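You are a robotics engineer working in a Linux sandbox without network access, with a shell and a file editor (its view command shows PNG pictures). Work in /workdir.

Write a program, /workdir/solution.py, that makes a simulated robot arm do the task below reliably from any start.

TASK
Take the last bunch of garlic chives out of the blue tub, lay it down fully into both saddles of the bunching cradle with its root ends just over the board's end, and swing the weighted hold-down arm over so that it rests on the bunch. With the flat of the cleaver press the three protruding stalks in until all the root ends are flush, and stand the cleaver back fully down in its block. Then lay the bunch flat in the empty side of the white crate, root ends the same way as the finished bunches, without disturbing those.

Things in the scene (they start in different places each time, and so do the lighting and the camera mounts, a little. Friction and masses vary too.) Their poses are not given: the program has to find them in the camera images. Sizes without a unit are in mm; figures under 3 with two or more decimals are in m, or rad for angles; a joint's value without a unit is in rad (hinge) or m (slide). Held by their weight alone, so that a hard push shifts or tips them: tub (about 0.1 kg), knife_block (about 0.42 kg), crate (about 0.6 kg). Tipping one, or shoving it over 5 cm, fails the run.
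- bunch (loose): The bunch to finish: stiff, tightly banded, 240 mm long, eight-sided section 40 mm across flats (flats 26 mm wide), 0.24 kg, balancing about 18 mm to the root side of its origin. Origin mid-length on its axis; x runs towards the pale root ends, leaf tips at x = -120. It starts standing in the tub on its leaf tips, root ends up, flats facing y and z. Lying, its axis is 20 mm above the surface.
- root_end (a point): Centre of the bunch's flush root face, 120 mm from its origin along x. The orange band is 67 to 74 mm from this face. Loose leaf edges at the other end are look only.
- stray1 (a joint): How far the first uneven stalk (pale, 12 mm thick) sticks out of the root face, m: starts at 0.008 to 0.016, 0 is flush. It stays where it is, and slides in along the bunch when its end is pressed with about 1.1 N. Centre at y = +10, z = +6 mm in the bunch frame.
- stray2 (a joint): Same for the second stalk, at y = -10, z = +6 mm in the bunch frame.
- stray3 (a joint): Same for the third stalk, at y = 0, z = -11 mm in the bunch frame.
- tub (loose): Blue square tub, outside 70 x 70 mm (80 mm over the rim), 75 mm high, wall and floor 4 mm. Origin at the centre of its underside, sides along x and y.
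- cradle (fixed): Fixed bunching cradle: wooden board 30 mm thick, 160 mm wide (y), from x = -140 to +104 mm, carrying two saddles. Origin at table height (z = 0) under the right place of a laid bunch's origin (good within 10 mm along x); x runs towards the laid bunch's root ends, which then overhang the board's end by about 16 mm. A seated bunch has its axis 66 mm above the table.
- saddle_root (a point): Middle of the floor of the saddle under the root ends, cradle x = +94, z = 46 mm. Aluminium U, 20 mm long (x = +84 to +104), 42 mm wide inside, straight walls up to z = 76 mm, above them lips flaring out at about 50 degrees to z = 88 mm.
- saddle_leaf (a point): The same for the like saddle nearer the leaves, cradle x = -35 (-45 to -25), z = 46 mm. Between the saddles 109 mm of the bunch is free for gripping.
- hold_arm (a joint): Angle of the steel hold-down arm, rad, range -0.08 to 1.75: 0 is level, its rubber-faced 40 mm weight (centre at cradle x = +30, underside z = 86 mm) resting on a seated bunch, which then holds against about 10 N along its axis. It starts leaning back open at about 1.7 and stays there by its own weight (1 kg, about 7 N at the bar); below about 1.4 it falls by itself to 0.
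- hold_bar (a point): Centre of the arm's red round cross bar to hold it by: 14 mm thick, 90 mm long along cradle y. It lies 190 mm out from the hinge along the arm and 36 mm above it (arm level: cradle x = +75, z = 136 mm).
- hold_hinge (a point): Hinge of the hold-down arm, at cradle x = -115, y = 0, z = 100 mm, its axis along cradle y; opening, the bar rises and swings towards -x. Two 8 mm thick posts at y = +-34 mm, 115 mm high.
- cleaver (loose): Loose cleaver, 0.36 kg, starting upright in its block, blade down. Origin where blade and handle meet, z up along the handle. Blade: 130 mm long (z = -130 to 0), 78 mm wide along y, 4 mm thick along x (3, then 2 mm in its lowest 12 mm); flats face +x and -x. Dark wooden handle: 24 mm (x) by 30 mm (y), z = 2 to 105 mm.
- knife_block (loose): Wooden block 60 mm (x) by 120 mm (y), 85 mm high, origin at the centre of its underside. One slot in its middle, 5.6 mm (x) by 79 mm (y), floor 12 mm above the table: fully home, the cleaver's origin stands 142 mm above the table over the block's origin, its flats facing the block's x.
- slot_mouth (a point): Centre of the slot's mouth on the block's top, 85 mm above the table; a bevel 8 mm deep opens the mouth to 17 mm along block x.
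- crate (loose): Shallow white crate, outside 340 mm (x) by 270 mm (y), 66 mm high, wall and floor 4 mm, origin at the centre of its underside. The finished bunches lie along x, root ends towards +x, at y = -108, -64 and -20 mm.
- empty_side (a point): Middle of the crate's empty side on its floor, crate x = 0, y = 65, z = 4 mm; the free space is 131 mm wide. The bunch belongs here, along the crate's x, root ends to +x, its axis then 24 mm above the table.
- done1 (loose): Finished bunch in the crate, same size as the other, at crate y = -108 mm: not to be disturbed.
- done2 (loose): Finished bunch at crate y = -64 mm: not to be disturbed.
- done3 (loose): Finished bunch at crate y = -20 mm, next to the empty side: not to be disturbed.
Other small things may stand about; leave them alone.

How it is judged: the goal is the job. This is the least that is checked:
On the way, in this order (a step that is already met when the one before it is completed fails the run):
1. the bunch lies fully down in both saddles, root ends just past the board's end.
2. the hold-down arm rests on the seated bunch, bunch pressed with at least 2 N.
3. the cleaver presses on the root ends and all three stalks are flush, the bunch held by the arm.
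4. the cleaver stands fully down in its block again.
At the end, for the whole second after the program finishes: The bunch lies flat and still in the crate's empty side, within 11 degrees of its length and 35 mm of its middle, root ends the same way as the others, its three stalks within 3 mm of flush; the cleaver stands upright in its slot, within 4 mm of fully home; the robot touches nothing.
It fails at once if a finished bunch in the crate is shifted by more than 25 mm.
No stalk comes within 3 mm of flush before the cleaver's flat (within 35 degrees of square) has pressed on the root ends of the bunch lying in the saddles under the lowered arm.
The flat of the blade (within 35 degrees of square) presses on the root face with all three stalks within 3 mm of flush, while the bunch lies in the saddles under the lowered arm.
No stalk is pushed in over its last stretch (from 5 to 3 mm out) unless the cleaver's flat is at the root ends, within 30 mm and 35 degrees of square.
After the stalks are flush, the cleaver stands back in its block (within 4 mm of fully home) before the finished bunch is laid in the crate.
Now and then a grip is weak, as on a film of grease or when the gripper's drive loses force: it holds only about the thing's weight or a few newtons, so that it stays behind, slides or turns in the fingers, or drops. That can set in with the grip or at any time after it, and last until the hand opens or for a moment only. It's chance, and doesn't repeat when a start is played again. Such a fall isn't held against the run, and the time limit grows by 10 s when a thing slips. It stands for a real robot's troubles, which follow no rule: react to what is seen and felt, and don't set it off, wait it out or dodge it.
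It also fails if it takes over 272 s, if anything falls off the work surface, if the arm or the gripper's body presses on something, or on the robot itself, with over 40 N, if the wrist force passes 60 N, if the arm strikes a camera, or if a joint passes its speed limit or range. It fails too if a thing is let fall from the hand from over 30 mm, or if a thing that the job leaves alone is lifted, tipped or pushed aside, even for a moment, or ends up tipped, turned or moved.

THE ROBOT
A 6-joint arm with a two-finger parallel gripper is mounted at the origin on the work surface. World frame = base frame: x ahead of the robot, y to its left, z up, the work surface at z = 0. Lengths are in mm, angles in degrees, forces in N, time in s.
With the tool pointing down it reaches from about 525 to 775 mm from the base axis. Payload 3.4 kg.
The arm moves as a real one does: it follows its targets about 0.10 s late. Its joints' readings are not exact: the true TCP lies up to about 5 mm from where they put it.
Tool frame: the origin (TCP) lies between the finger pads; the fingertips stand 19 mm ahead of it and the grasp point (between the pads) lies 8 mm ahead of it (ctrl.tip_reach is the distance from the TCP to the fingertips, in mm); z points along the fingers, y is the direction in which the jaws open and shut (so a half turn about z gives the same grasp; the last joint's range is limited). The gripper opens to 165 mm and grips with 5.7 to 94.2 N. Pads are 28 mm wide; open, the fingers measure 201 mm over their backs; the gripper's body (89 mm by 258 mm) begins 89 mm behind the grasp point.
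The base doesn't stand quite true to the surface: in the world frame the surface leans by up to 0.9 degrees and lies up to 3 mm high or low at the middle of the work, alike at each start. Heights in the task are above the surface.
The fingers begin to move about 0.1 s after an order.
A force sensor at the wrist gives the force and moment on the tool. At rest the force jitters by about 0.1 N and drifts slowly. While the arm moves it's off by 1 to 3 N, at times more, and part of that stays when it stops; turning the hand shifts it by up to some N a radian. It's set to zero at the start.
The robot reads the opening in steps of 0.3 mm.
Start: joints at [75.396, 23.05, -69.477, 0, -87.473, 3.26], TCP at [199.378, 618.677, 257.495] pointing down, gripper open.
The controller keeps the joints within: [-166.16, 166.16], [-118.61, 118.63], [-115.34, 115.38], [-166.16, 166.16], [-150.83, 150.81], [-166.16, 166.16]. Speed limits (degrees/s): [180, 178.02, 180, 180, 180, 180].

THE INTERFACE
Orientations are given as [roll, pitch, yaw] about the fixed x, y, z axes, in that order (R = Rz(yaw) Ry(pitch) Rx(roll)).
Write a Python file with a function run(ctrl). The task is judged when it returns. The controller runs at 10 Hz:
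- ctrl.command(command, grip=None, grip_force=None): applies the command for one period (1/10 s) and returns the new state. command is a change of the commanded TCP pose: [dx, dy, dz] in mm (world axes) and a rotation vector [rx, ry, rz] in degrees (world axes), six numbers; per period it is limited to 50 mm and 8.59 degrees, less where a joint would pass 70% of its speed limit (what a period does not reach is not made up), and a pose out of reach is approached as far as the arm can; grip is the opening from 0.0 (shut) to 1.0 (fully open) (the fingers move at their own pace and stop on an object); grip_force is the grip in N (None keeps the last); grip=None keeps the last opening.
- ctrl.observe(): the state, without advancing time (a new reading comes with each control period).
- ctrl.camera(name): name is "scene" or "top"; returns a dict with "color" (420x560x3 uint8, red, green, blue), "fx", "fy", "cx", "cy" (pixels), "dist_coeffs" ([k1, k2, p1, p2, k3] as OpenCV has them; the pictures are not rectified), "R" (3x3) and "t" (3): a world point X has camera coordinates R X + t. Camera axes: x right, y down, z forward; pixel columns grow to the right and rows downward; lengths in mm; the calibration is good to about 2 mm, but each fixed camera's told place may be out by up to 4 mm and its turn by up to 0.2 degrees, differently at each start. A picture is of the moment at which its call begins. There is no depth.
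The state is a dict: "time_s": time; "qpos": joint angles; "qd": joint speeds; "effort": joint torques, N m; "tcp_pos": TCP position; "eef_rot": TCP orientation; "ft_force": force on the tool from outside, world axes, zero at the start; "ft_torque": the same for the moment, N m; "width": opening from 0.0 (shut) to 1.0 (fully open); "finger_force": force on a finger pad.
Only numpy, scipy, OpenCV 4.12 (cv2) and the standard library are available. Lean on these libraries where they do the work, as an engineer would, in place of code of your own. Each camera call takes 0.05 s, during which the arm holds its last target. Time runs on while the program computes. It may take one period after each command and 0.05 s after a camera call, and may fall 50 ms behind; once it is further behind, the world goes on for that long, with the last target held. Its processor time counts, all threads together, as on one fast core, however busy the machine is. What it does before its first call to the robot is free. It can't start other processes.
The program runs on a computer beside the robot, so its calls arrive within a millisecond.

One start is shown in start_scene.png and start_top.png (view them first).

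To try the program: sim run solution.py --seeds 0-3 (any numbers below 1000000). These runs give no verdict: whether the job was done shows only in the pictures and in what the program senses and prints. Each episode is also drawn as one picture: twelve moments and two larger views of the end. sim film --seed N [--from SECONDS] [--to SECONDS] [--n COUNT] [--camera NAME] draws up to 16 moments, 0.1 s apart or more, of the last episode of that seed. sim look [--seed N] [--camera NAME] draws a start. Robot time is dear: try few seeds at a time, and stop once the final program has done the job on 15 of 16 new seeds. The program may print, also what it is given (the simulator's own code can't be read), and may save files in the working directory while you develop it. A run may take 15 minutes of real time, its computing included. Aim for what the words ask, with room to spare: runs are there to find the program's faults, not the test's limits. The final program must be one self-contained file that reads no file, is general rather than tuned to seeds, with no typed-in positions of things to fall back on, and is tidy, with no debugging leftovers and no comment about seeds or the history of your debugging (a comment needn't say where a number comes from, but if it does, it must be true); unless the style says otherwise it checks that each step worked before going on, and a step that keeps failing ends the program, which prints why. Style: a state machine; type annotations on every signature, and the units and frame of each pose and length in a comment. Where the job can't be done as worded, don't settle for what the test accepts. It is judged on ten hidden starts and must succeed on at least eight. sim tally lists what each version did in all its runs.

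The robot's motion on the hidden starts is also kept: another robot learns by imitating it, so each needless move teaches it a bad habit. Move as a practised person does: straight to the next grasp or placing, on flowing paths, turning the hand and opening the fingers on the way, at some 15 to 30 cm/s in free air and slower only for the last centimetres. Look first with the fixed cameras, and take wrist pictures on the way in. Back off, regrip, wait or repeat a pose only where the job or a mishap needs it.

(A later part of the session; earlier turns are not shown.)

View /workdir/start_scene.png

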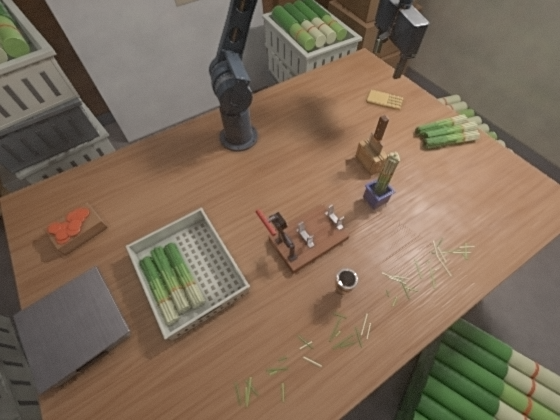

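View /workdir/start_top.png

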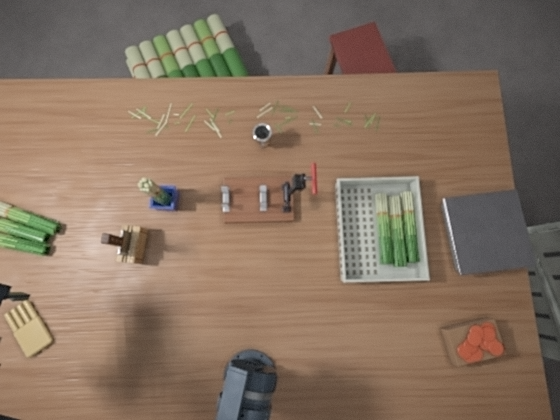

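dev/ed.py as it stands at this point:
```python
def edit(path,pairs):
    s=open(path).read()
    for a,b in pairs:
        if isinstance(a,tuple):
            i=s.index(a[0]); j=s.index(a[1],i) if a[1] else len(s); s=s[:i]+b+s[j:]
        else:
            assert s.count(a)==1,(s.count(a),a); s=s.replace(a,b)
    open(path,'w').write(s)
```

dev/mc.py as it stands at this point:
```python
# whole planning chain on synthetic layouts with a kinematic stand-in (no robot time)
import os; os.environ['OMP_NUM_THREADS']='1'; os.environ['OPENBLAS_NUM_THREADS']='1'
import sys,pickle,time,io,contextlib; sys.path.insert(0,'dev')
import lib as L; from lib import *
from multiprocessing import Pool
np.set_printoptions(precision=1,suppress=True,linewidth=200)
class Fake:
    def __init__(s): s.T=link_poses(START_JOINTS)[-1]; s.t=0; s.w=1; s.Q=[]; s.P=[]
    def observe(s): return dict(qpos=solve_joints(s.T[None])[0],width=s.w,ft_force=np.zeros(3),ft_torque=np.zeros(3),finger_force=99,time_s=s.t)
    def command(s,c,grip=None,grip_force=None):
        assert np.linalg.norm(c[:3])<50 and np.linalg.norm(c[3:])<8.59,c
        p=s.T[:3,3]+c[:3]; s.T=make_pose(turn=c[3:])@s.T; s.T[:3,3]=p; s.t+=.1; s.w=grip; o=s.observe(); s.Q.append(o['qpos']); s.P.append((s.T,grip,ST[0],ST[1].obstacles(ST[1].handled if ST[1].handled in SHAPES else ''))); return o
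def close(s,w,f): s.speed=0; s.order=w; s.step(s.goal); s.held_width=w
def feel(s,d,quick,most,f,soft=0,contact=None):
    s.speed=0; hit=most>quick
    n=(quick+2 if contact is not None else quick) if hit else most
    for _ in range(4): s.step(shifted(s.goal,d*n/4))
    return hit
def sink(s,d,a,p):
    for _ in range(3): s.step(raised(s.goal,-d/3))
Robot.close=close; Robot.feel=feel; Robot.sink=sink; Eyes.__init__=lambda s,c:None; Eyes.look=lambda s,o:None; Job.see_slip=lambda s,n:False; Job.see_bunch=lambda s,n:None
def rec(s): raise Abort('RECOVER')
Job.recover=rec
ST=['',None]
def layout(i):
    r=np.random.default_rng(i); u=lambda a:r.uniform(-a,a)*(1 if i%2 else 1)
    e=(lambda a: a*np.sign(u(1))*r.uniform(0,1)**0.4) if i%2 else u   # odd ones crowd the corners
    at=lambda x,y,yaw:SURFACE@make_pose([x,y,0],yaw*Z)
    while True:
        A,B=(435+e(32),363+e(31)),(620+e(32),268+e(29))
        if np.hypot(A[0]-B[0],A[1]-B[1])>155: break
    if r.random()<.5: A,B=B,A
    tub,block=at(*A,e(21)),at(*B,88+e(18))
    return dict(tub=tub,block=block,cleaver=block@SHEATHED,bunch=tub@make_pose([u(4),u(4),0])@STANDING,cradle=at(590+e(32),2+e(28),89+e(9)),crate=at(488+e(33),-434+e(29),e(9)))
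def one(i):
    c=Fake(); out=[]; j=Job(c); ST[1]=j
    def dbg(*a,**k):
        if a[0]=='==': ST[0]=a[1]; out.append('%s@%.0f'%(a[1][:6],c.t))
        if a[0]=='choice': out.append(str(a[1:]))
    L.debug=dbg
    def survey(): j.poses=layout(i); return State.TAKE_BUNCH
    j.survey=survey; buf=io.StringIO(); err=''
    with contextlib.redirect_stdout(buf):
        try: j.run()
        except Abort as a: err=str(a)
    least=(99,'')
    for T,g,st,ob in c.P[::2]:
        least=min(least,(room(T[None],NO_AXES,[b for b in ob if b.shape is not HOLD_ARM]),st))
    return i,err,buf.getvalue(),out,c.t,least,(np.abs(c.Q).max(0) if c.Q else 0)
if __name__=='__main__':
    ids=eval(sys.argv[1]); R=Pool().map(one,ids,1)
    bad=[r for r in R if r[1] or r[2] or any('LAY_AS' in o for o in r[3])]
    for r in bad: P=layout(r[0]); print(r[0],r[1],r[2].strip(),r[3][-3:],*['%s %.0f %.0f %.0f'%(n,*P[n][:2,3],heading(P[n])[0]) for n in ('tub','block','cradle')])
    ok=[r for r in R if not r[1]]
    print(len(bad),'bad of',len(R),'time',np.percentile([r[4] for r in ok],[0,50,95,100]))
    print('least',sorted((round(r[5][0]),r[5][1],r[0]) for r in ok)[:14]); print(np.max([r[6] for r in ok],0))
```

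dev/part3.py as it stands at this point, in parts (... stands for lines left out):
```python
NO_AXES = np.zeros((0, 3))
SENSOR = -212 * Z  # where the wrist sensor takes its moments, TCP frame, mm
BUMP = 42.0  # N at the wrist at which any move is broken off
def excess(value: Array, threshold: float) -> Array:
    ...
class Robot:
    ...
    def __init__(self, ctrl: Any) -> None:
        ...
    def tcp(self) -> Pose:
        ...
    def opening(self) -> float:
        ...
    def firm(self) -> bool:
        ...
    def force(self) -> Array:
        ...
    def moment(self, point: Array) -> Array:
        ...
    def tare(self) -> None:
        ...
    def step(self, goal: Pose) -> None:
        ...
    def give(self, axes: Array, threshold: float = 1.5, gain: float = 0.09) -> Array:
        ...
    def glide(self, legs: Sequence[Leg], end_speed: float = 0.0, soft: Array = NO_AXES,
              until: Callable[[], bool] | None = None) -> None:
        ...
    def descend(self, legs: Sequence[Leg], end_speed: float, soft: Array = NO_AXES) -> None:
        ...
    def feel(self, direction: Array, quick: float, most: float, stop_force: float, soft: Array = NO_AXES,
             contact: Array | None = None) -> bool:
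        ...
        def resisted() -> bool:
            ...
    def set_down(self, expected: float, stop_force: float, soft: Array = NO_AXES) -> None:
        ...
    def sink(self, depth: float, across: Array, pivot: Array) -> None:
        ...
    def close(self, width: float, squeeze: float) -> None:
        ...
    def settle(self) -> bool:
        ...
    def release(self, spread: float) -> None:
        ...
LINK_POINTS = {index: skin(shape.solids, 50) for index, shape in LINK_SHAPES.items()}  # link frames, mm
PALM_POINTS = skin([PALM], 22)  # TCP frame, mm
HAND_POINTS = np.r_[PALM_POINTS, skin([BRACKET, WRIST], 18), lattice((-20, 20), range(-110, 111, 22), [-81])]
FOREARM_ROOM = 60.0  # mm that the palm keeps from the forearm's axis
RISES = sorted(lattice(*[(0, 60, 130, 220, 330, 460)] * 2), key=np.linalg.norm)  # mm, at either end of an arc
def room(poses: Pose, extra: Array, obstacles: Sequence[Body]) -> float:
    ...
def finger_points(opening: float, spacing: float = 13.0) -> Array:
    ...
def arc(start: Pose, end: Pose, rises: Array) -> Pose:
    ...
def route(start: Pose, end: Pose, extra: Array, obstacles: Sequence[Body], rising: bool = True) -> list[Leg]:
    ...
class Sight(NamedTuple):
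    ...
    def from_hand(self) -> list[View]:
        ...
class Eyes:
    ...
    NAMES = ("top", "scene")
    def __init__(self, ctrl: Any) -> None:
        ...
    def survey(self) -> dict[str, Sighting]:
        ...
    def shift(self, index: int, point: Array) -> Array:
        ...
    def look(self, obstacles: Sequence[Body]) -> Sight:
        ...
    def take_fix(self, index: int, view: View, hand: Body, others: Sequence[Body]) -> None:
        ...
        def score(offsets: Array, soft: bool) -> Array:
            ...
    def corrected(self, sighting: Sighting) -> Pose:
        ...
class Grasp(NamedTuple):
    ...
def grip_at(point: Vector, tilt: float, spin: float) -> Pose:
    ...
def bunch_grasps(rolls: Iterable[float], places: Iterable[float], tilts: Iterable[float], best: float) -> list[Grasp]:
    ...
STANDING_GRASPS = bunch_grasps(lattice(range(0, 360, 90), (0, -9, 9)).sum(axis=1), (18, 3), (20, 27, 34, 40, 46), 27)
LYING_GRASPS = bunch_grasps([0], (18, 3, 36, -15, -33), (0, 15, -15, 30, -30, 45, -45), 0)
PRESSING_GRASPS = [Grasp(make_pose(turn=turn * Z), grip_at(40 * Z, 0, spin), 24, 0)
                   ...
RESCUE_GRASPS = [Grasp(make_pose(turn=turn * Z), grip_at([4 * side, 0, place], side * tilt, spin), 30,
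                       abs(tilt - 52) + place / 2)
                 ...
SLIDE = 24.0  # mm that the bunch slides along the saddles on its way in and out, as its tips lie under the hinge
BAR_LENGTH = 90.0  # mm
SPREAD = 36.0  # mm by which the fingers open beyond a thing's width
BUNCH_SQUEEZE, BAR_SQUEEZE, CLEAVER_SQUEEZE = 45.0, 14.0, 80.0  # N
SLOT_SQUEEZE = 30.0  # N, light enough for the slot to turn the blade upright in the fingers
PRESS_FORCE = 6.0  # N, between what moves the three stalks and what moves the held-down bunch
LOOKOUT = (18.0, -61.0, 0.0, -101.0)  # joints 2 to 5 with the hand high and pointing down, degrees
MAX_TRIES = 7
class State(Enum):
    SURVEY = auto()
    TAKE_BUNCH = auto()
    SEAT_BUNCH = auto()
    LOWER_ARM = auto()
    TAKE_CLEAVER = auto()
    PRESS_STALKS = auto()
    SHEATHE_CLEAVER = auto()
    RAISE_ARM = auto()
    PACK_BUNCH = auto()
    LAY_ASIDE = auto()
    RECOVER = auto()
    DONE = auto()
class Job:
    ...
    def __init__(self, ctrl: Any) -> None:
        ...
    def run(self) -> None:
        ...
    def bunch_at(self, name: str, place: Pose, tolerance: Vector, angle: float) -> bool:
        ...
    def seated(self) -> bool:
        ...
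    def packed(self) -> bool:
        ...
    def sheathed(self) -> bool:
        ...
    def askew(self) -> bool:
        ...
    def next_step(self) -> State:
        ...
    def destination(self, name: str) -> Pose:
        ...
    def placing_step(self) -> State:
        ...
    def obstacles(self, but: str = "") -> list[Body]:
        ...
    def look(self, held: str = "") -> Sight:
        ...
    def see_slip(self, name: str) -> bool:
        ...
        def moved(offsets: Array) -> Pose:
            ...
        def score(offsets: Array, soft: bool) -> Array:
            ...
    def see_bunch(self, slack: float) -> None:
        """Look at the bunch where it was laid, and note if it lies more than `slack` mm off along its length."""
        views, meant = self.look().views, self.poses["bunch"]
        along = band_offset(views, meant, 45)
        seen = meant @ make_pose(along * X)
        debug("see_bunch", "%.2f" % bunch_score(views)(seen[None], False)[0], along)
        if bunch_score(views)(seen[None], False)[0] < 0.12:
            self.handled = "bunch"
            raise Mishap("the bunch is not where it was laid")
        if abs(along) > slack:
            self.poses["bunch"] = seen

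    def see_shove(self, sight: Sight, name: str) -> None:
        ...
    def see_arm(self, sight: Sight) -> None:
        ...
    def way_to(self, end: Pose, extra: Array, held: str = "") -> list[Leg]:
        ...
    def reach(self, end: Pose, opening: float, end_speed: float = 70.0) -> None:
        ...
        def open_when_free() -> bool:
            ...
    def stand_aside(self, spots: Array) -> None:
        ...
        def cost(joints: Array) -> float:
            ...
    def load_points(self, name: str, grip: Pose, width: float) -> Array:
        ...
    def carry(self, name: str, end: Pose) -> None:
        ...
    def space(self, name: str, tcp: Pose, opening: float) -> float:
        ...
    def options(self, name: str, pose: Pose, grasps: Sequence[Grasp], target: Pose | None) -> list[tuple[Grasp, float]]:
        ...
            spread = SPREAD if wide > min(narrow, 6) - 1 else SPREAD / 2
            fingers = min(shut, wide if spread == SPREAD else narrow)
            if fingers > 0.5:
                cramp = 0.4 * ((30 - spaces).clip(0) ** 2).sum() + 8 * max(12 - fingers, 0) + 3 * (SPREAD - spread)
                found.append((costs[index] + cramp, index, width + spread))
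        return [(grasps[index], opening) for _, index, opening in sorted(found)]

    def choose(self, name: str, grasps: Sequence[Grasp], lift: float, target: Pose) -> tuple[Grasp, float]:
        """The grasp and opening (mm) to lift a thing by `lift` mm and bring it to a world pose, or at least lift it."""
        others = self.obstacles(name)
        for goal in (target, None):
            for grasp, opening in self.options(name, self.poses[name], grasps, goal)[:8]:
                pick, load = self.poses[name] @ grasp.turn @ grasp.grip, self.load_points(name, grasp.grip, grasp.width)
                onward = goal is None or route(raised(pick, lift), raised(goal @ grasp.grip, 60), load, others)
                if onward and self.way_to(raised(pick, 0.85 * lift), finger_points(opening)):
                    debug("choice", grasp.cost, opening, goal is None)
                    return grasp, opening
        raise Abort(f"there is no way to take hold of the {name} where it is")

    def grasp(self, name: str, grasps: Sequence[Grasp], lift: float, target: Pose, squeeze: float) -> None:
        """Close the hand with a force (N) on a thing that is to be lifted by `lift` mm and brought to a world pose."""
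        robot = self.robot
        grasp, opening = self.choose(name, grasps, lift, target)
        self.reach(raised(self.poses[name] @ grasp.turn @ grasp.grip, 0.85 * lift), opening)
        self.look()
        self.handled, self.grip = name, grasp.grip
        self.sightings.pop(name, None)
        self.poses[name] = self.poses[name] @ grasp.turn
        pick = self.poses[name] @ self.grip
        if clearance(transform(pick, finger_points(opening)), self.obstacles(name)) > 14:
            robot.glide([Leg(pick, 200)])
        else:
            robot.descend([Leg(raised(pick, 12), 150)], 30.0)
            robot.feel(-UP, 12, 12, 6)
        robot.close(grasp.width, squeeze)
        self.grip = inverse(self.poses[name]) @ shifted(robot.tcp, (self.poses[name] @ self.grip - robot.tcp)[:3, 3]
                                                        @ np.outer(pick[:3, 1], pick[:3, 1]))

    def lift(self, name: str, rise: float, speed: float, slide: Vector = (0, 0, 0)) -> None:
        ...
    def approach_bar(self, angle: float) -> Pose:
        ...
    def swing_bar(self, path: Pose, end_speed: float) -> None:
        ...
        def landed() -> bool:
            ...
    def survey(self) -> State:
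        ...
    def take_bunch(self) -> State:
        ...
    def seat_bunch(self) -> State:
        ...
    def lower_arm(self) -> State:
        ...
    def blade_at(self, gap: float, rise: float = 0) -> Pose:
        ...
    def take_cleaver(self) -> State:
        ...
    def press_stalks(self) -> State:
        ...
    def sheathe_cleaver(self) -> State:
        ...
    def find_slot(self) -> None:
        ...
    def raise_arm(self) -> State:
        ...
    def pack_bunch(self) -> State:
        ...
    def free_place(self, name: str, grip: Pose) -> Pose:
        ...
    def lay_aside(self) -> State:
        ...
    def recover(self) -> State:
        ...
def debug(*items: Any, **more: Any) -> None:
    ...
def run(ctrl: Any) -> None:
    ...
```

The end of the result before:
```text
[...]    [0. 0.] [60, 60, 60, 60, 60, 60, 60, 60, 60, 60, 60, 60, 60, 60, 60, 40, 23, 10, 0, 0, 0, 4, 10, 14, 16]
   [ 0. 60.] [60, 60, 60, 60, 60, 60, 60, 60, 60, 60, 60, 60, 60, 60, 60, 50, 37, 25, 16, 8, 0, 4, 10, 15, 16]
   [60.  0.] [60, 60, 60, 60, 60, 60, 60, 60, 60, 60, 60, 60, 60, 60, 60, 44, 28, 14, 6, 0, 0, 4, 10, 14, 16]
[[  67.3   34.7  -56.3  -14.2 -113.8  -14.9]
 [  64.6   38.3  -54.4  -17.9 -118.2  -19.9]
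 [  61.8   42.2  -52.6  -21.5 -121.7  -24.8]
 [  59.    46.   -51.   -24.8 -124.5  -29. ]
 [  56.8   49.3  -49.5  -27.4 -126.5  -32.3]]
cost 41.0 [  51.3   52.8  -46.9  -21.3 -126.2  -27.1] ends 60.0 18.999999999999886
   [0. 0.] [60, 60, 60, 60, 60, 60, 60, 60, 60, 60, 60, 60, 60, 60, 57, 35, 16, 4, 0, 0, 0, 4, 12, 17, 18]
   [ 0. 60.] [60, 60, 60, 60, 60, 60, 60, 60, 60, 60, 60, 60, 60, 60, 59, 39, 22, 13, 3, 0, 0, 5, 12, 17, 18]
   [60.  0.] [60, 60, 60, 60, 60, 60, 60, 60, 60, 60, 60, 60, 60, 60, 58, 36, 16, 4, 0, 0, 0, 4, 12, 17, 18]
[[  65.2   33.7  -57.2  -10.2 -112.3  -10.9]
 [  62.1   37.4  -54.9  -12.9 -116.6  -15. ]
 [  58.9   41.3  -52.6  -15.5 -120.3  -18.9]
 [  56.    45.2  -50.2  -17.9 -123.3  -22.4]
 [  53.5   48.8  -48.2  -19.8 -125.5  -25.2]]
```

```bash
cd /workdir && sed -i 's/^Job.recover=rec/Job.recover=rec\ndef la(s): raise Abort("LAY_ASIDE")\nJob.lay_aside=la/' dev/mc.py && time python3 dev/mc.py "range(200)"
```

```text
10 LAY_ASIDE  ['TAKE_B@0', '(np.float64(26.0), 76.0, True)', 'LAY_AS@4'] tub 464 345 -15 block 641 248 95 cradle 619 20 86
13 RECOVER PACK_BUNCH: there is no clear way for the bunch ['(np.float64(0.0), 76.0, False)', 'PACK_B@37', 'RECOVE@37'] tub 465 381 13 block 589 271 95 cradle 565 -24 84
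17 LAY_ASIDE  ['TAKE_B@0', '(np.float64(38.0), 76.0, True)', 'LAY_AS@4'] tub 450 384 -12 block 598 244 95 cradle 564 6 85
64 there is no way to take hold of the bunch where it is  ['SURVEY@0', 'TAKE_B@0'] tub 463 364 -17 block 592 257 105 cradle 560 -3 90
72 LAY_ASIDE  ['TAKE_B@0', '(np.float64(26.0), 76.0, True)', 'LAY_AS@4'] tub 457 332 -8 block 603 246 91 cradle 619 25 86
93 LAY_ASIDE  ['TAKE_B@0', '(np.float64(38.0), 76.0, True)', 'LAY_AS@4'] tub 460 341 -21 block 630 289 96 cradle 608 -25 84
95 there is no way to take hold of the bunch where it is  ['SURVEY@0', 'TAKE_B@0'] tub 466 342 -12 block 596 242 77 cradle 615 -23 95
100 LAY_ASIDE  ['TAKE_B@0', '(np.float64(26.0), 76.0, True)', 'LAY_AS@4'] tub 456 369 4 block 606 242 98 cradle 570 29 85
146 there is no way to take hold of the bunch where it is  ['SURVEY@0', 'TAKE_B@0'] tub 454 356 -14 block 615 259 74 cradle 563 27 86
149 LAY_ASIDE  ['TAKE_B@0', '(np.float64(26.0), 76.0, True)', 'LAY_AS@4'] tub 416 336 -20 block 603 239 70 cradle 561 25 81
185 LAY_ASIDE  ['TAKE_B@0', '(np.float64(26.0), 76.0, True)', 'LAY_AS@4'] tub 410 342 -12 block 604 250 71 cradle 562 25 81
192 LAY_ASIDE  ['TAKE_B@0', '(np.float64(26.0), 76.0, True)', 'LAY_AS@4'] tub 445 370 6 block 589 245 80 cradle 576 17 84
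12 bad of 200 time [40.6 42.4 44.  45. ]
least [(2, 'SEAT_BUNCH', 182), (5, 'SEAT_BUNCH', 139), (6, 'SEAT_BUNCH', 80), (7, 'SEAT_BUNCH', 38), (7, 'SEAT_BUNCH', 102), (8, 'SEAT_BUNCH', 49), (8, 'TAKE_BUNCH', 96), (9, 'SEAT_BUNCH', 116), (9, 'SEAT_BUNCH', 136), (9, 'SEAT_BUNCH', 169), (9, 'SEAT_BUNCH', 176), (9, 'TAKE_BUNCH', 87), (10, 'SEAT_BUNCH', 4), (10, 'SEAT_BUNCH', 23)]
[ 77.5  59.7 113.3  77.8 141.1 159.3]

real	1m11.754s
user	4m41.057s
sys	0m0.322s
```

```bash
cd /workdir && python3 - <<'E'
import sys; sys.path.insert(0,'dev')
from ed import edit
edit('dev/part3.py',[(("    def choose(self","        self.look()\n        self.handled, self.grip = name, grasp.grip"),'''    def choose(self, name: str, grasps: Sequence[Grasp], lift: float, target: Pose) -> tuple[Grasp, float, Pose]:
        """How to lift a thing by `lift` mm and bring it to a world pose, or else at least lift it.

        Gives the grasp, the opening (mm) and the world TCP pose from which to close in: from above or along the fingers.
        """
        others = self.obstacles(name)
        for goal in (target, None):
            for grasp, opening in self.options(name, self.poses[name], grasps, goal)[:8]:
                pick, load = self.poses[name] @ grasp.turn @ grasp.grip, self.load_points(name, grasp.grip, grasp.width)
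                if goal is None or route(raised(pick, lift), raised(goal @ grasp.grip, 60), load, others):
                    for ready in (raised(pick, 0.85 * lift), pick @ make_pose(-0.85 * lift * Z)):
                        if self.way_to(ready, finger_points(opening)):
                            debug("choice", grasp.cost, opening, goal is None, round(difference(pick, ready)[0] @ UP))
                            return grasp, opening, ready
        raise Abort(f"there is no way to take hold of the {name} where it is")

    def grasp(self, name: str, grasps: Sequence[Grasp], lift: float, target: Pose, squeeze: float) -> None:
        """Close the hand with a force (N) on a thing that is to be lifted by `lift` mm and brought to a world pose."""
        robot = self.robot
        grasp, opening, ready = self.choose(name, grasps, lift, target)
        self.reach(ready, opening)
''')])
E
cat dev/core.py dev/part2.py dev/part3.py > dev/lib.py; python3 dev/mc.py "[10,13,17,64,72,93,95,100,146,149,185,192,182,139,80,38,102,96,87]"
cat > dev/t10.py <<'E'
import sys; sys.path.insert(0,'dev')
from mc import *
for i in eval(sys.argv[1]):
    c=Fake(); j=Job(c); j.poses=layout(i); T=j.destination('bunch'); oth=j.obstacles('bunch'); pose=j.poses['bunch']
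    print(i,'block in cradle',relative(j.poses['cradle'],j.poses['block'])[:2],'in tub',relative(j.poses['tub'],j.poses['block'])[:2])
    for place in (36,18,3,-15):
        print('  place',place,['%d:%d'%(t,max(j.space('bunch',T@grip_at(place*X,t,s),40) for s in (0,180))) for t in (7,13,20,27,34,40,46)])
    for roll in (171,180,189,261,270,279,81,90,99):
        print('  roll',roll,['%d:%d'%(t,max(room(np.array([P,raised(P,65)]),NO_AXES,oth) for P in [pose@make_pose(turn=roll*X)@grip_at(18*X,t,s) for s in (0,180)])) for t in (7,13,20,27,34,40,46)])
E
python3 dev/t10.py "[10,17,72,93,100,149,192]"
```

```text
10 LAY_ASIDE  ['TAKE_B@0', '(np.float64(26.0), 76.0, True, 85)', 'LAY_AS@4'] tub 464 345 -15 block 641 248 95 cradle 619 20 86
13 RECOVER PACK_BUNCH: there is no clear way for the bunch ['(np.float64(0.0), 76.0, False, 55)', 'PACK_B@37', 'RECOVE@37'] tub 465 381 13 block 589 271 95 cradle 565 -24 84
17 LAY_ASIDE  ['TAKE_B@0', '(np.float64(38.0), 76.0, True, 85)', 'LAY_AS@4'] tub 450 384 -12 block 598 244 95 cradle 564 6 85
64 there is no way to take hold of the bunch where it is  ['SURVEY@0', 'TAKE_B@0'] tub 463 364 -17 block 592 257 105 cradle 560 -3 90
72 LAY_ASIDE  ['TAKE_B@0', '(np.float64(26.0), 76.0, True, 85)', 'LAY_AS@4'] tub 457 332 -8 block 603 246 91 cradle 619 25 86
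93 LAY_ASIDE  ['TAKE_B@0', '(np.float64(38.0), 76.0, True, 85)', 'LAY_AS@4'] tub 460 341 -21 block 630 289 96 cradle 608 -25 84
95 there is no way to take hold of the bunch where it is  ['SURVEY@0', 'TAKE_B@0'] tub 466 342 -12 block 596 242 77 cradle 615 -23 95
100 LAY_ASIDE  ['TAKE_B@0', '(np.float64(26.0), 76.0, True, 85)', 'LAY_AS@4'] tub 456 369 4 block 606 242 98 cradle 570 29 85
146 there is no way to take hold of the bunch where it is  ['SURVEY@0', 'TAKE_B@0'] tub 454 356 -14 block 615 259 74 cradle 563 27 86
149 LAY_ASIDE  ['TAKE_B@0', '(np.float64(26.0), 76.0, True, 85)', 'LAY_AS@4'] tub 416 336 -20 block 603 239 70 cradle 561 25 81
10 bad of 19 time [40.2 41.1 41.5 41.7]
least [(2, 'SEAT_BUNCH', 182), (5, 'SEAT_BUNCH', 139), (6, 'SEAT_BUNCH', 80), (7, 'SEAT_BUNCH', 102), (8, 'TAKE_BUNCH', 96), (15, 'SEAT_BUNCH', 38), (15, 'SEAT_BUNCH', 87), (19, 'SEAT_BUNCH', 185), (22, 'SEAT_BUNCH', 192)]
[ 75.4  69.4 107.6  67.9 135.2 148.4]
10 block in cradle [228.4  -6.2] in tub [196.2 -47.1]
  place 36 ['7:60', '13:60', '20:56', '27:-1', '34:-1', '40:-1', '46:-1']
  place 18 ['7:60', '13:60', '20:56', '27:44', '34:15', '40:0', '46:0']
  place 3 ['7:60', '13:60', '20:57', '27:50', '34:27', '40:2', '46:0']
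  place -15 ['7:60', '13:60', '20:60', '27:49', '34:35', '40:14', '46:0']
  roll 171 ['7:0', '13:0', '20:0', '27:0', '34:0', '40:9', '46:30']
  roll 180 ['7:0', '13:0', '20:0', '27:0', '34:0', '40:10', '46:29']
  roll 189 ['7:-1', '13:0', '20:0', '27:0', '34:0', '40:7', '46:22']
  roll 261 ['7:-1', '13:-1', '20:-1', '27:-1', '34:-1', '40:60', '46:60']
  roll 270 ['7:-1', '13:-1', '20:-1', '27:-1', '34:60', '40:60', '46:60']
  roll 279 ['7:-1', '13:-1', '20:-1', '27:-1', '34:60', '40:60', '46:60']
  roll 81 ['7:-1', '13:-1', '20:-1', '27:-1', '34:-1', '40:-1', '46:-1']
  roll 90 ['7:-1', '13:-1', '20:-1', '27:-1', '34:-1', '40:-1', '46:-1']
  roll 99 ['7:-1', '13:-1', '20:-1', '27:-1', '34:-1', '40:-1', '46:-1']
17 block in cradle [240.5 -11.2] in tub [ 173.8 -105.4]
  place 36 ['7:60', '13:60', '20:57', '27:-1', '34:-1', '40:-1', '46:-1']
  place 18 ['7:60', '13:60', '20:56', '27:50', '34:26', '40:0', '46:0']
  place 3 ['7:60', '13:60', '20:57', '27:50', '34:37', '40:12', '46:0']
  place -15 ['7:60', '13:60', '20:60', '27:53', '34:37', '40:17', '46:1']
  roll 171 ['7:0', '13:0', '20:0', '27:0', '34:0', '40:8', '46:22']
  roll 180 ['7:0', '13:0', '20:0', '27:0', '34:0', '40:0', '46:13']
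  roll 189 ['7:-1', '13:-1', '20:0', '27:0', '34:0', '40:0', '46:0']
  roll 261 ['7:-1', '13:-1', '20:-1', '27:-1', '34:-1', '40:60', '46:60']
  roll 270 ['7:-1', '13:-1', '20:-1', '27:-1', '34:-1', '40:60', '46:60']
  roll 279 ['7:-1', '13:-1', '20:-1', '27:-1', '34:60', '40:60', '46:60']
  roll 81 ['7:-1', '13:-1', '20:-1', '27:-1', '34:-1', '40:-1', '46:-1']
  roll 90 ['7:-1', '13:-1', '20:-1', '27:-1', '34:-1', '40:-1', '46:-1']
  roll 99 ['7:-1', '13:-1', '20:-1', '27:-1', '34:-1', '40:-1', '46:-1']
72 block in cradle [219.3  30.6] in tub [156.8 -65.7]
  place 36 ['7:60', '13:60', '20:49', '27:-1', '34:-1', '40:-1', '46:-1']
  place 18 ['7:60', '13:60', '20:56', '27:38', '34:8', '40:0', '46:0']
  place 3 ['7:60', '13:60', '20:57', '27:50', '34:22', '40:0', '46:0']
  place -15 ['7:60', '13:60', '20:58', '27:44', '34:34', '40:11', '46:0']
  roll 171 ['7:0', '13:0', '20:0', '27:0', '34:0', '40:0', '46:14']
  roll 180 ['7:0', '13:0', '20:0', '27:0', '34:0', '40:0', '46:10']
  roll 189 ['7:-1', '13:-1', '20:0', '27:0', '34:0', '40:0', '46:0']
  roll 261 ['7:-1', '13:-1', '20:-1', '27:-1', '34:60', '40:60', '46:60']
  roll 270 ['7:-1', '13:-1', '20:-1', '27:60', '34:60', '40:60', '46:60']
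  roll 279 ['7:-1', '13:-1', '20:60', '27:60', '34:60', '40:60', '46:60']
  roll 81 ['7:-1', '13:-1', '20:-1', '27:-1', '34:-1', '40:-1', '46:-1']
  roll 90 ['7:-1', '13:-1', '20:-1', '27:-1', '34:-1', '40:-1', '46:-1']
  roll 99 ['7:-1', '13:-1', '20:-1', '27:-1', '34:-1', '40:6', '46:6']
93 block in cradle [314.8   9. ] in tub [177.4  11.9]
  place 36 ['7:60', '13:60', '20:57', '27:-1', '34:-1', '40:-1', '46:-1']
  place 18 ['7:60', '13:60', '20:56', '27:44', '34:24', '40:13', '46:0']
  place 3 ['7:60', '13:60', '20:57', '27:47', '34:31', '40:16', '46:4']
  place -15 ['7:60', '13:60', '20:60', '27:53', '34:38', '40:22', '46:11']
  roll 171 ['7:0', '13:0', '20:0', '27:0', '34:0', '40:0', '46:14']
  roll 180 ['7:0', '13:0', '20:0', '27:0', '34:0', '40:2', '46:17']
  roll 189 ['7:0', '13:0', '20:0', '27:0', '34:0', '40:0', '46:16']
  roll 261 ['7:-1', '13:-1', '20:-1', '27:-1', '34:-1', '40:37', '46:31']
  roll 270 ['7:-1', '13:-1', '20:-1', '27:-1', '34:60', '40:59', '46:51']
  roll 279 ['7:-1', '13:-1', '20:-1', '27:-1', '34:60', '40:60', '46:60']
  roll 81 ['7:-1', '13:-1', '20:-1', '27:-1', '34:-1', '40:-1', '46:-1']
  roll 90 ['7:-1', '13:-1', '20:-1', '27:-1', '34:-1', '40:-1', '46:-1']
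  roll 99 ['7:-1', '13:-1', '20:-1', '27:-1', '34:-1', '40:-1', '46:-1']
100 block in cradle [214.8 -18.1] in tub [ 140.7 -137.8]
  place 36 ['7:60', '13:60', '20:43', '27:-1', '34:-1', '40:-1', '46:-1']
  place 18 ['7:60', '13:60', '20:56', '27:32', '34:4', '40:0', '46:0']
  place 3 ['7:60', '13:60', '20:57', '27:44', '34:15', '40:0', '46:0']
  place -15 ['7:60', '13:60', '20:60', '27:53', '34:30', '40:4', '46:0']
  roll 171 ['7:-1', '13:-1', '20:0', '27:0', '34:0', '40:0', '46:5']
  roll 180 ['7:-1', '13:-1', '20:-1', '27:0', '34:0', '40:0', '46:0']
  roll 189 ['7:-1', '13:-1', '20:-1', '27:-1', '34:19', '40:19', '46:19']
  roll 261 ['7:-1', '13:-1', '20:-1', '27:-1', '34:60', '40:60', '46:60']
  roll 270 ['7:-1', '13:-1', '20:-1', '27:60', '34:60', '40:60', '46:60']
  roll 279 ['7:-1', '13:-1', '20:60', '27:60', '34:60', '40:60', '46:60']
  roll 81 ['7:-1', '13:-1', '20:-1', '27:-1', '34:-1', '40:-1', '46:-1']
  roll 90 ['7:0', '13:0', '20:0', '27:0', '34:0', '40:0', '46:0']
  roll 99 ['7:0', '13:0', '20:0', '27:0', '34:0', '40:0', '46:11']
149 block in cradle [218.3  -8.8] in tub [208.5 -27.8]
  place 36 ['7:60', '13:60', '20:47', '27:-1', '34:-1', '40:-1', '46:-1']
  place 18 ['7:60', '13:60', '20:56', '27:36', '34:7', '40:0', '46:0']
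  place 3 ['7:60', '13:60', '20:57', '27:48', '34:20', '40:0', '46:0']
  place -15 ['7:60', '13:60', '20:60', '27:53', '34:33', '40:9', '46:0']
  roll 171 ['7:0', '13:0', '20:0', '27:0', '34:0', '40:16', '46:38']
  roll 180 ['7:0', '13:0', '20:0', '27:0', '34:0', '40:16', '46:37']
  roll 189 ['7:0', '13:0', '20:0', '27:0', '34:0', '40:12', '46:34']
  roll 261 ['7:-1', '13:-1', '20:-1', '27:-1', '34:60', '40:60', '46:60']
  roll 270 ['7:-1', '13:-1', '20:-1', '27:60', '34:60', '40:60', '46:60']
  roll 279 ['7:-1', '13:-1', '20:-1', '27:60', '34:60', '40:60', '46:60']
  roll 81 ['7:-1', '13:-1', '20:-1', '27:-1', '34:-1', '40:-1', '46:-1']
  roll 90 ['7:-1', '13:-1', '20:-1', '27:-1', '34:-1', '40:-1', '46:-1']
  roll 99 ['7:-1', '13:-1', '20:-1', '27:-1', '34:-1', '40:-1', '46:-1']
192 block in cradle [227.9  10.7] in tub [ 128.8 -140. ]
  place 36 ['7:60', '13:60', '20:56', '27:-1', '34:-1', '40:-1', '46:-1']
  place 18 ['7:60', '13:60', '20:56', '27:45', '34:16', '40:0', '46:0']
  place 3 ['7:60', '13:60', '20:57', '27:48', '34:28', '40:1', '46:0']
  place -15 ['7:60', '13:60', '20:60', '27:47', '34:29', '40:15', '46:0']
  roll 171 ['7:-1', '13:0', '20:0', '27:0', '34:0', '40:0', '46:0']
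  roll 180 ['7:-1', '13:-1', '20:-1', '27:0', '34:0', '40:0', '46:0']
  roll 189 ['7:-1', '13:-1', '20:-1', '27:-1', '34:12', '40:11', '46:11']
  roll 261 ['7:-1', '13:-1', '20:-1', '27:60', '34:60', '40:60', '46:60']
  roll 270 ['7:-1', '13:-1', '20:-1', '27:60', '34:60', '40:60', '46:60']
  roll 279 ['7:-1', '13:60', '20:60', '27:60', '34:60', '40:60', '46:60']
  roll 81 ['7:-1', '13:-1', '20:-1', '27:-1', '34:-1', '40:-1', '46:-1']
  roll 90 ['7:0', '13:0', '20:0', '27:0', '34:0', '40:0', '46:0']
  roll 99 ['7:0', '13:0', '20:0', '27:0', '34:0', '40:0', '46:6']
```

```bash
cd /workdir && cat > dev/t11.py <<'E'
import sys; sys.path.insert(0,'dev')
from mc import *
for i in eval(sys.argv[1]):
    c=Fake(); j=Job(c); j.poses=layout(i); T=j.destination('bunch'); oth=j.obstacles('bunch'); pose=j.poses['bunch']; print(i)
    for g,o in j.options('bunch',pose,STANDING_GRASPS,T):
        pick=pose@g.turn@g.grip; load=j.load_points('bunch',g.grip,40); ex=finger_points(o)
        roll=Rotation.from_matrix(g.turn[:3,:3]).as_rotvec(degrees=True)[0]
        print('  roll %4.0f place %2.0f tilt %2.0f'%(roll,transform(g.grip,[8*Z])[0,0],np.degrees(np.arccos(-g.grip[2,2]))),'lifted',[int(room(raised(pick,h)[None],load,oth)) for h in (65,85,100,130,160,200)],'onward',len(route(raised(pick,100),raised(T@g.grip,60),load,oth)),
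           'ways',[(int(room(r[None],ex,j.obstacles())),len(j.way_to(r,ex))) for r in (raised(pick,85),pick@make_pose(-85*Z),pick@make_pose(-60*Z))],solve_joints(pick[None])[0])
E
python3 dev/t11.py "[10,17,64,72,93,95,100,146,149]"
```

```text
10
  roll  -90 place  3 tilt 34 lifted [8, 16, -1, -1, -1, -1] onward 0 ways [(18, 0), (-1, 0), (-1, 0)] [  51.5   63.7  -42.3  -24.  -125.2  -27.3]
  roll  -90 place 18 tilt 34 lifted [8, -1, -1, -1, -1, -1] onward 0 ways [(-1, 0), (-1, 0), (-1, 0)] [  51.5   62.9  -42.   -24.3 -126.3  -27.9]
  roll  -81 place  3 tilt 27 lifted [5, -1, -1, -1, -1, -1] onward 0 ways [(-1, 0), (-1, 0), (-1, 0)] [  54.9   65.3  -44.8  -32.  -125.2  -33.3]
  roll  -81 place  3 tilt 34 lifted [5, 14, 29, -1, -1, -1] onward 24 ways [(16, 0), (-1, 0), (23, 24)] [  54.3   59.1  -50.6  -28.3 -119.4  -31.8]
  roll  -90 place 18 tilt 34 lifted [8, -1, -1, -1, -1, -1] onward 0 ways [(-1, 0), (-1, 0), (-1, 0)] [  51.5   62.9  -42.   -24.3 -126.3  152.1]
  roll  -81 place 18 tilt 34 lifted [5, 14, 29, -1, -1, -1] onward 24 ways [(16, 0), (-1, 0), (23, 24)] [  54.3   58.3  -50.2  -28.6 -120.5  -32.4]
17
  roll  -90 place  3 tilt 40 lifted [7, 15, 29, -1, -1, -1] onward 24 ways [(18, 0), (-1, 0), (-1, 0)] [  54.4   61.8  -42.   -21.5 -121.9  -26.9]
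  roll  -81 place 18 tilt 34 lifted [4, 14, -1, -1, -1, -1] onward 0 ways [(16, 0), (-1, 0), (-1, 0)] [  57.6   62.1  -43.8  -29.2 -122.8  -33.7]
  roll  -81 place  3 tilt 34 lifted [4, 14, 29, -1, -1, -1] onward 24 ways [(16, 0), (-1, 0), (-1, 0)] [  57.6   62.9  -44.2  -28.9 -121.8  -33. ]
  roll  -90 place  3 tilt 40 lifted [7, 15, 29, -1, -1, -1] onward 0 ways [(18, 0), (-1, 0), (-1, 0)] [  54.4   61.8  -42.   -21.5 -121.9  153.1]
  roll  -81 place  3 tilt 40 lifted [4, 14, 29, 59, -1, -1] onward 24 ways [(16, 0), (-1, 0), (20, 24)] [  57.    57.4  -49.7  -25.7 -116.4  -31.9]
  roll  -99 place  3 tilt 40 lifted [4, 14, -1, -1, -1, -1] onward 0 ways [(16, 0), (-1, 0), (-1, 0)] [  51.7   65.9  -34.5  -16.9 -127.   -21.1]
64
  roll  -90 place  3 tilt 34 lifted [8, -1, -1, -1, -1, -1] onward 0 ways [(-1, 0), (-1, 0), (-1, 0)] [  51.8   67.7  -35.4  -22.6 -128.8  -26.1]
  roll  -90 place  3 tilt 40 lifted [8, 16, 30, -1, -1, -1] onward 24 ways [(18, 0), (-1, 0), (-1, 0)] [  51.3   61.2  -42.7  -19.6 -122.5  -24.4]
  roll  -90 place 18 tilt 40 lifted [8, 16, 30, -1, -1, -1] onward 24 ways [(18, 0), (-1, 0), (-1, 0)] [  51.3   60.5  -42.2  -19.9 -123.6  -24.9]
  roll  -81 place 18 tilt 34 lifted [5, 14, -1, -1, -1, -1] onward 0 ways [(16, 0), (-1, 0), (-1, 0)] [  54.6   62.   -43.9  -27.4 -123.9  -31.4]
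  roll  -81 place 18 tilt 40 lifted [5, 14, 29, 59, -1, -1] onward 24 ways [(16, 0), (-1, 0), (20, 24)] [  54.    56.4  -49.4  -24.3 -118.5  -30.2]
  roll  -90 place 18 tilt 40 lifted [8, 16, 30, -1, -1, -1] onward 0 ways [(18, 0), (-1, 0), (-1, 0)] [  51.3   60.5  -42.2  -19.9 -123.6  155.1]
72
  roll  -90 place 18 tilt 27 lifted [7, -1, -1, -1, -1, -1] onward 0 ways [(-1, 0), (-1, 0), (-1, 0)] [  54.7   61.5  -49.3  -30.4 -125.3  -31.4]
  roll  -90 place  3 tilt 27 lifted [7, 15, -1, -1, -1, -1] onward 0 ways [(18, 0), (-1, 0), (-1, 0)] [  54.7   62.5  -49.4  -30.1 -124.3  -30.7]
  roll  -90 place  3 tilt 34 lifted [7, 15, 29, 59, -1, -1] onward 24 ways [(18, 0), (-1, 0), (23, 24)] [  54.1   56.6  -54.7  -26.7 -118.6  -29.5]
  roll  -90 place 18 tilt 27 lifted [7, -1, -1, -1, -1, -1] onward 0 ways [(-1, 0), (-1, 0), (-1, 0)] [  54.7   61.5  -49.3  -30.4 -125.3  148.6]
  roll  -81 place 18 tilt 27 lifted [4, 14, 29, -1, -1, -1] onward 24 ways [(16, 0), (-1, 0), (26, 24)] [  57.7   56.7  -58.   -34.5 -119.2  -34.6]
  roll  -90 place 18 tilt 34 lifted [7, 15, 29, 59, -1, -1] onward 24 ways [(18, 0), (-1, 0), (23, 24)] [  54.1   55.7  -54.4  -26.9 -119.7  -30.1]
93
  roll  -90 place 18 tilt 34 lifted [8, -1, -1, -1, -1, -1] onward 0 ways [(-1, 0), (-1, 0), (-1, 0)] [  50.    64.8  -38.4  -21.1 -129.2  -24.2]
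  roll  -90 place  3 tilt 34 lifted [8, 16, -1, -1, -1, -1] onward 0 ways [(18, 0), (-1, 0), (-1, 0)] [  50.    65.6  -38.8  -20.7 -128.1  -23.7]
  roll  -90 place  3 tilt 40 lifted [8, 16, 30, 59, -1, -1] onward 24 ways [(18, 0), (-1, 0), (21, 0)] [  49.5   59.4  -45.6  -18.1 -121.9  -22.3]
  roll  -90 place 18 tilt 40 lifted [8, 16, 30, -1, -1, -1] onward 24 ways [(18, 0), (-1, 0), (21, 0)] [  49.6   58.6  -45.1  -18.4 -123.1  -22.7]
  roll  -81 place 18 tilt 34 lifted [5, 14, -1, -1, -1, -1] onward 0 ways [(16, 0), (-1, 0), (-1, 0)] [  52.8   60.5  -46.3  -25.7 -123.7  -29.3]
  roll  -81 place 18 tilt 40 lifted [5, 14, 29, 59, -1, -1] onward 24 ways [(16, 0), (-1, 0), (20, 24)] [  52.3   55.   -51.6  -22.8 -118.4  -28.2]
95
  roll  -90 place 18 tilt 34 lifted [8, 16, -1, -1, -1, -1] onward 0 ways [(18, 0), (-1, 0), (-1, 0)] [  52.3   60.9  -45.5  -25.9 -124.   -29.6]
  roll  -90 place  3 tilt 34 lifted [8, 16, 30, -1, -1, -1] onward 24 ways [(18, 0), (-1, 0), (-1, 0)] [  52.3   61.8  -45.8  -25.6 -122.9  -29. ]
  roll  -90 place 18 tilt 40 lifted [8, 16, 30, 59, -1, -1] onward 24 ways [(18, 0), (-1, 0), (21, 24)] [  51.7   55.4  -50.9  -23.  -118.6  -28.5]
  roll  -81 place 18 tilt 27 lifted [6, -1, -1, -1, -1, -1] onward 0 ways [(-1, 0), (-1, 0), (-1, 0)] [  55.7   62.   -48.8  -33.8 -123.5  -35. ]
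  roll  -81 place 18 tilt 34 lifted [6, 15, 29, -1, -1, -1] onward 24 ways [(16, 0), (-1, 0), (23, 24)] [  55.1   56.3  -53.7  -30.  -118.1  -33.8]
  roll  -90 place  3 tilt 40 lifted [8, 16, 30, 59, -1, -1] onward 24 ways [(18, 0), (34, 0), (21, 24)] [  51.7   56.2  -51.4  -22.7 -117.4  -27.9]
100
  roll  -90 place 18 tilt 27 lifted [7, 15, -1, -1, -1, -1] onward 0 ways [(18, 0), (-1, 0), (-1, 0)] [  59.6   61.6  -49.8  -36.5 -121.3  -37.7]
  roll  -90 place  3 tilt 27 lifted [7, 15, 30, -1, -1, -1] onward 0 ways [(18, 0), (-1, 0), (-1, 0)] [  59.6   62.6  -49.9  -36.1 -120.4  -37. ]
  roll  -90 place  3 tilt 34 lifted [7, 15, 30, 59, -1, -1] onward 24 ways [(18, 0), (-1, 0), (23, 24)] [  58.9   56.9  -54.7  -32.2 -115.1  -35.9]
  roll  -90 place 18 tilt 27 lifted [7, 15, -1, -1, -1, -1] onward 0 ways [(18, 0), (-1, 0), (-1, 0)] [  59.6   61.6  -49.8  -36.5 -121.3  142.3]
  roll  -90 place  3 tilt 27 lifted [7, 15, 30, -1, -1, -1] onward 0 ways [(18, 0), (-1, 0), (-1, 0)] [  59.6   62.6  -49.9  -36.1 -120.4  143. ]
  roll  -90 place  3 tilt 34 lifted [7, 15, 30, 59, -1, -1] onward 0 ways [(18, 0), (-1, 0), (23, 24)] [  58.9   56.9  -54.7  -32.2 -115.1  144.1]
146
  roll  -90 place  3 tilt 34 lifted [7, 15, 29, -1, -1, -1] onward 24 ways [(18, 0), (-1, 0), (-1, 0)] [  52.9   63.   -43.5  -23.5 -124.9  -26.7]
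  roll  -90 place 18 tilt 34 lifted [7, 15, -1, -1, -1, -1] onward 0 ways [(18, 0), (-1, 0), (-1, 0)] [  52.9   62.2  -43.2  -23.8 -126.   -27.3]
  roll  -81 place 18 tilt 27 lifted [4, -1, -1, -1, -1, -1] onward 0 ways [(-1, 0), (-1, 0), (-1, 0)] [  56.3   63.7  -45.8  -32.  -126.   -33.4]
  roll  -90 place 18 tilt 34 lifted [7, 15, -1, -1, -1, -1] onward 0 ways [(18, 0), (-1, 0), (-1, 0)] [  52.9   62.2  -43.2  -23.8 -126.   152.7]
  roll  -81 place 18 tilt 34 lifted [4, 14, 29, -1, -1, -1] onward 24 ways [(16, 0), (-1, 0), (23, 24)] [  55.7   57.7  -51.2  -28.2 -120.3  -31.8]
  roll  -90 place  3 tilt 40 lifted [7, 15, 29, 59, -1, -1] onward 24 ways [(18, 0), (-1, 0), (21, 0)] [  52.3   57.2  -49.5  -20.8 -119.1  -25.5]
149
  roll  -90 place 18 tilt 27 lifted [7, -1, -1, -1, -1, -1] onward 0 ways [(-1, 0), (-1, 0), (-1, 0)] [  52.8   62.6  -46.6  -21.  -130.7  -21.7]
  roll  -90 place  3 tilt 27 lifted [7, 16, -1, -1, -1, -1] onward 0 ways [(18, 0), (-1, 0), (-1, 0)] [  52.8   63.6  -46.7  -20.7 -129.7  -21.2]
  roll  -90 place  3 tilt 34 lifted [7, 16, 30, 59, -1, -1] onward 24 ways [(18, 0), (-1, 0), (23, 24)] [  52.4   57.2  -52.8  -18.1 -123.3  -19.9]
  roll  -81 place 18 tilt 27 lifted [4, 14, 29, -1, -1, -1] onward 24 ways [(16, 0), (-1, 0), (-1, 0)] [  56.    58.9  -53.4  -26.1 -125.7  -26.5]
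  roll  -90 place 18 tilt 27 lifted [7, -1, -1, -1, -1, -1] onward 0 ways [(-1, 0), (-1, 0), (-1, 0)] [  52.8   62.6  -46.6  -21.  -130.7  158.3]
  roll  -81 place  3 tilt 27 lifted [4, 14, 29, -1, -1, -1] onward 24 ways [(16, 0), (-1, 0), (26, 24)] [  56.    59.9  -53.5  -25.8 -124.7  -25.9]
```

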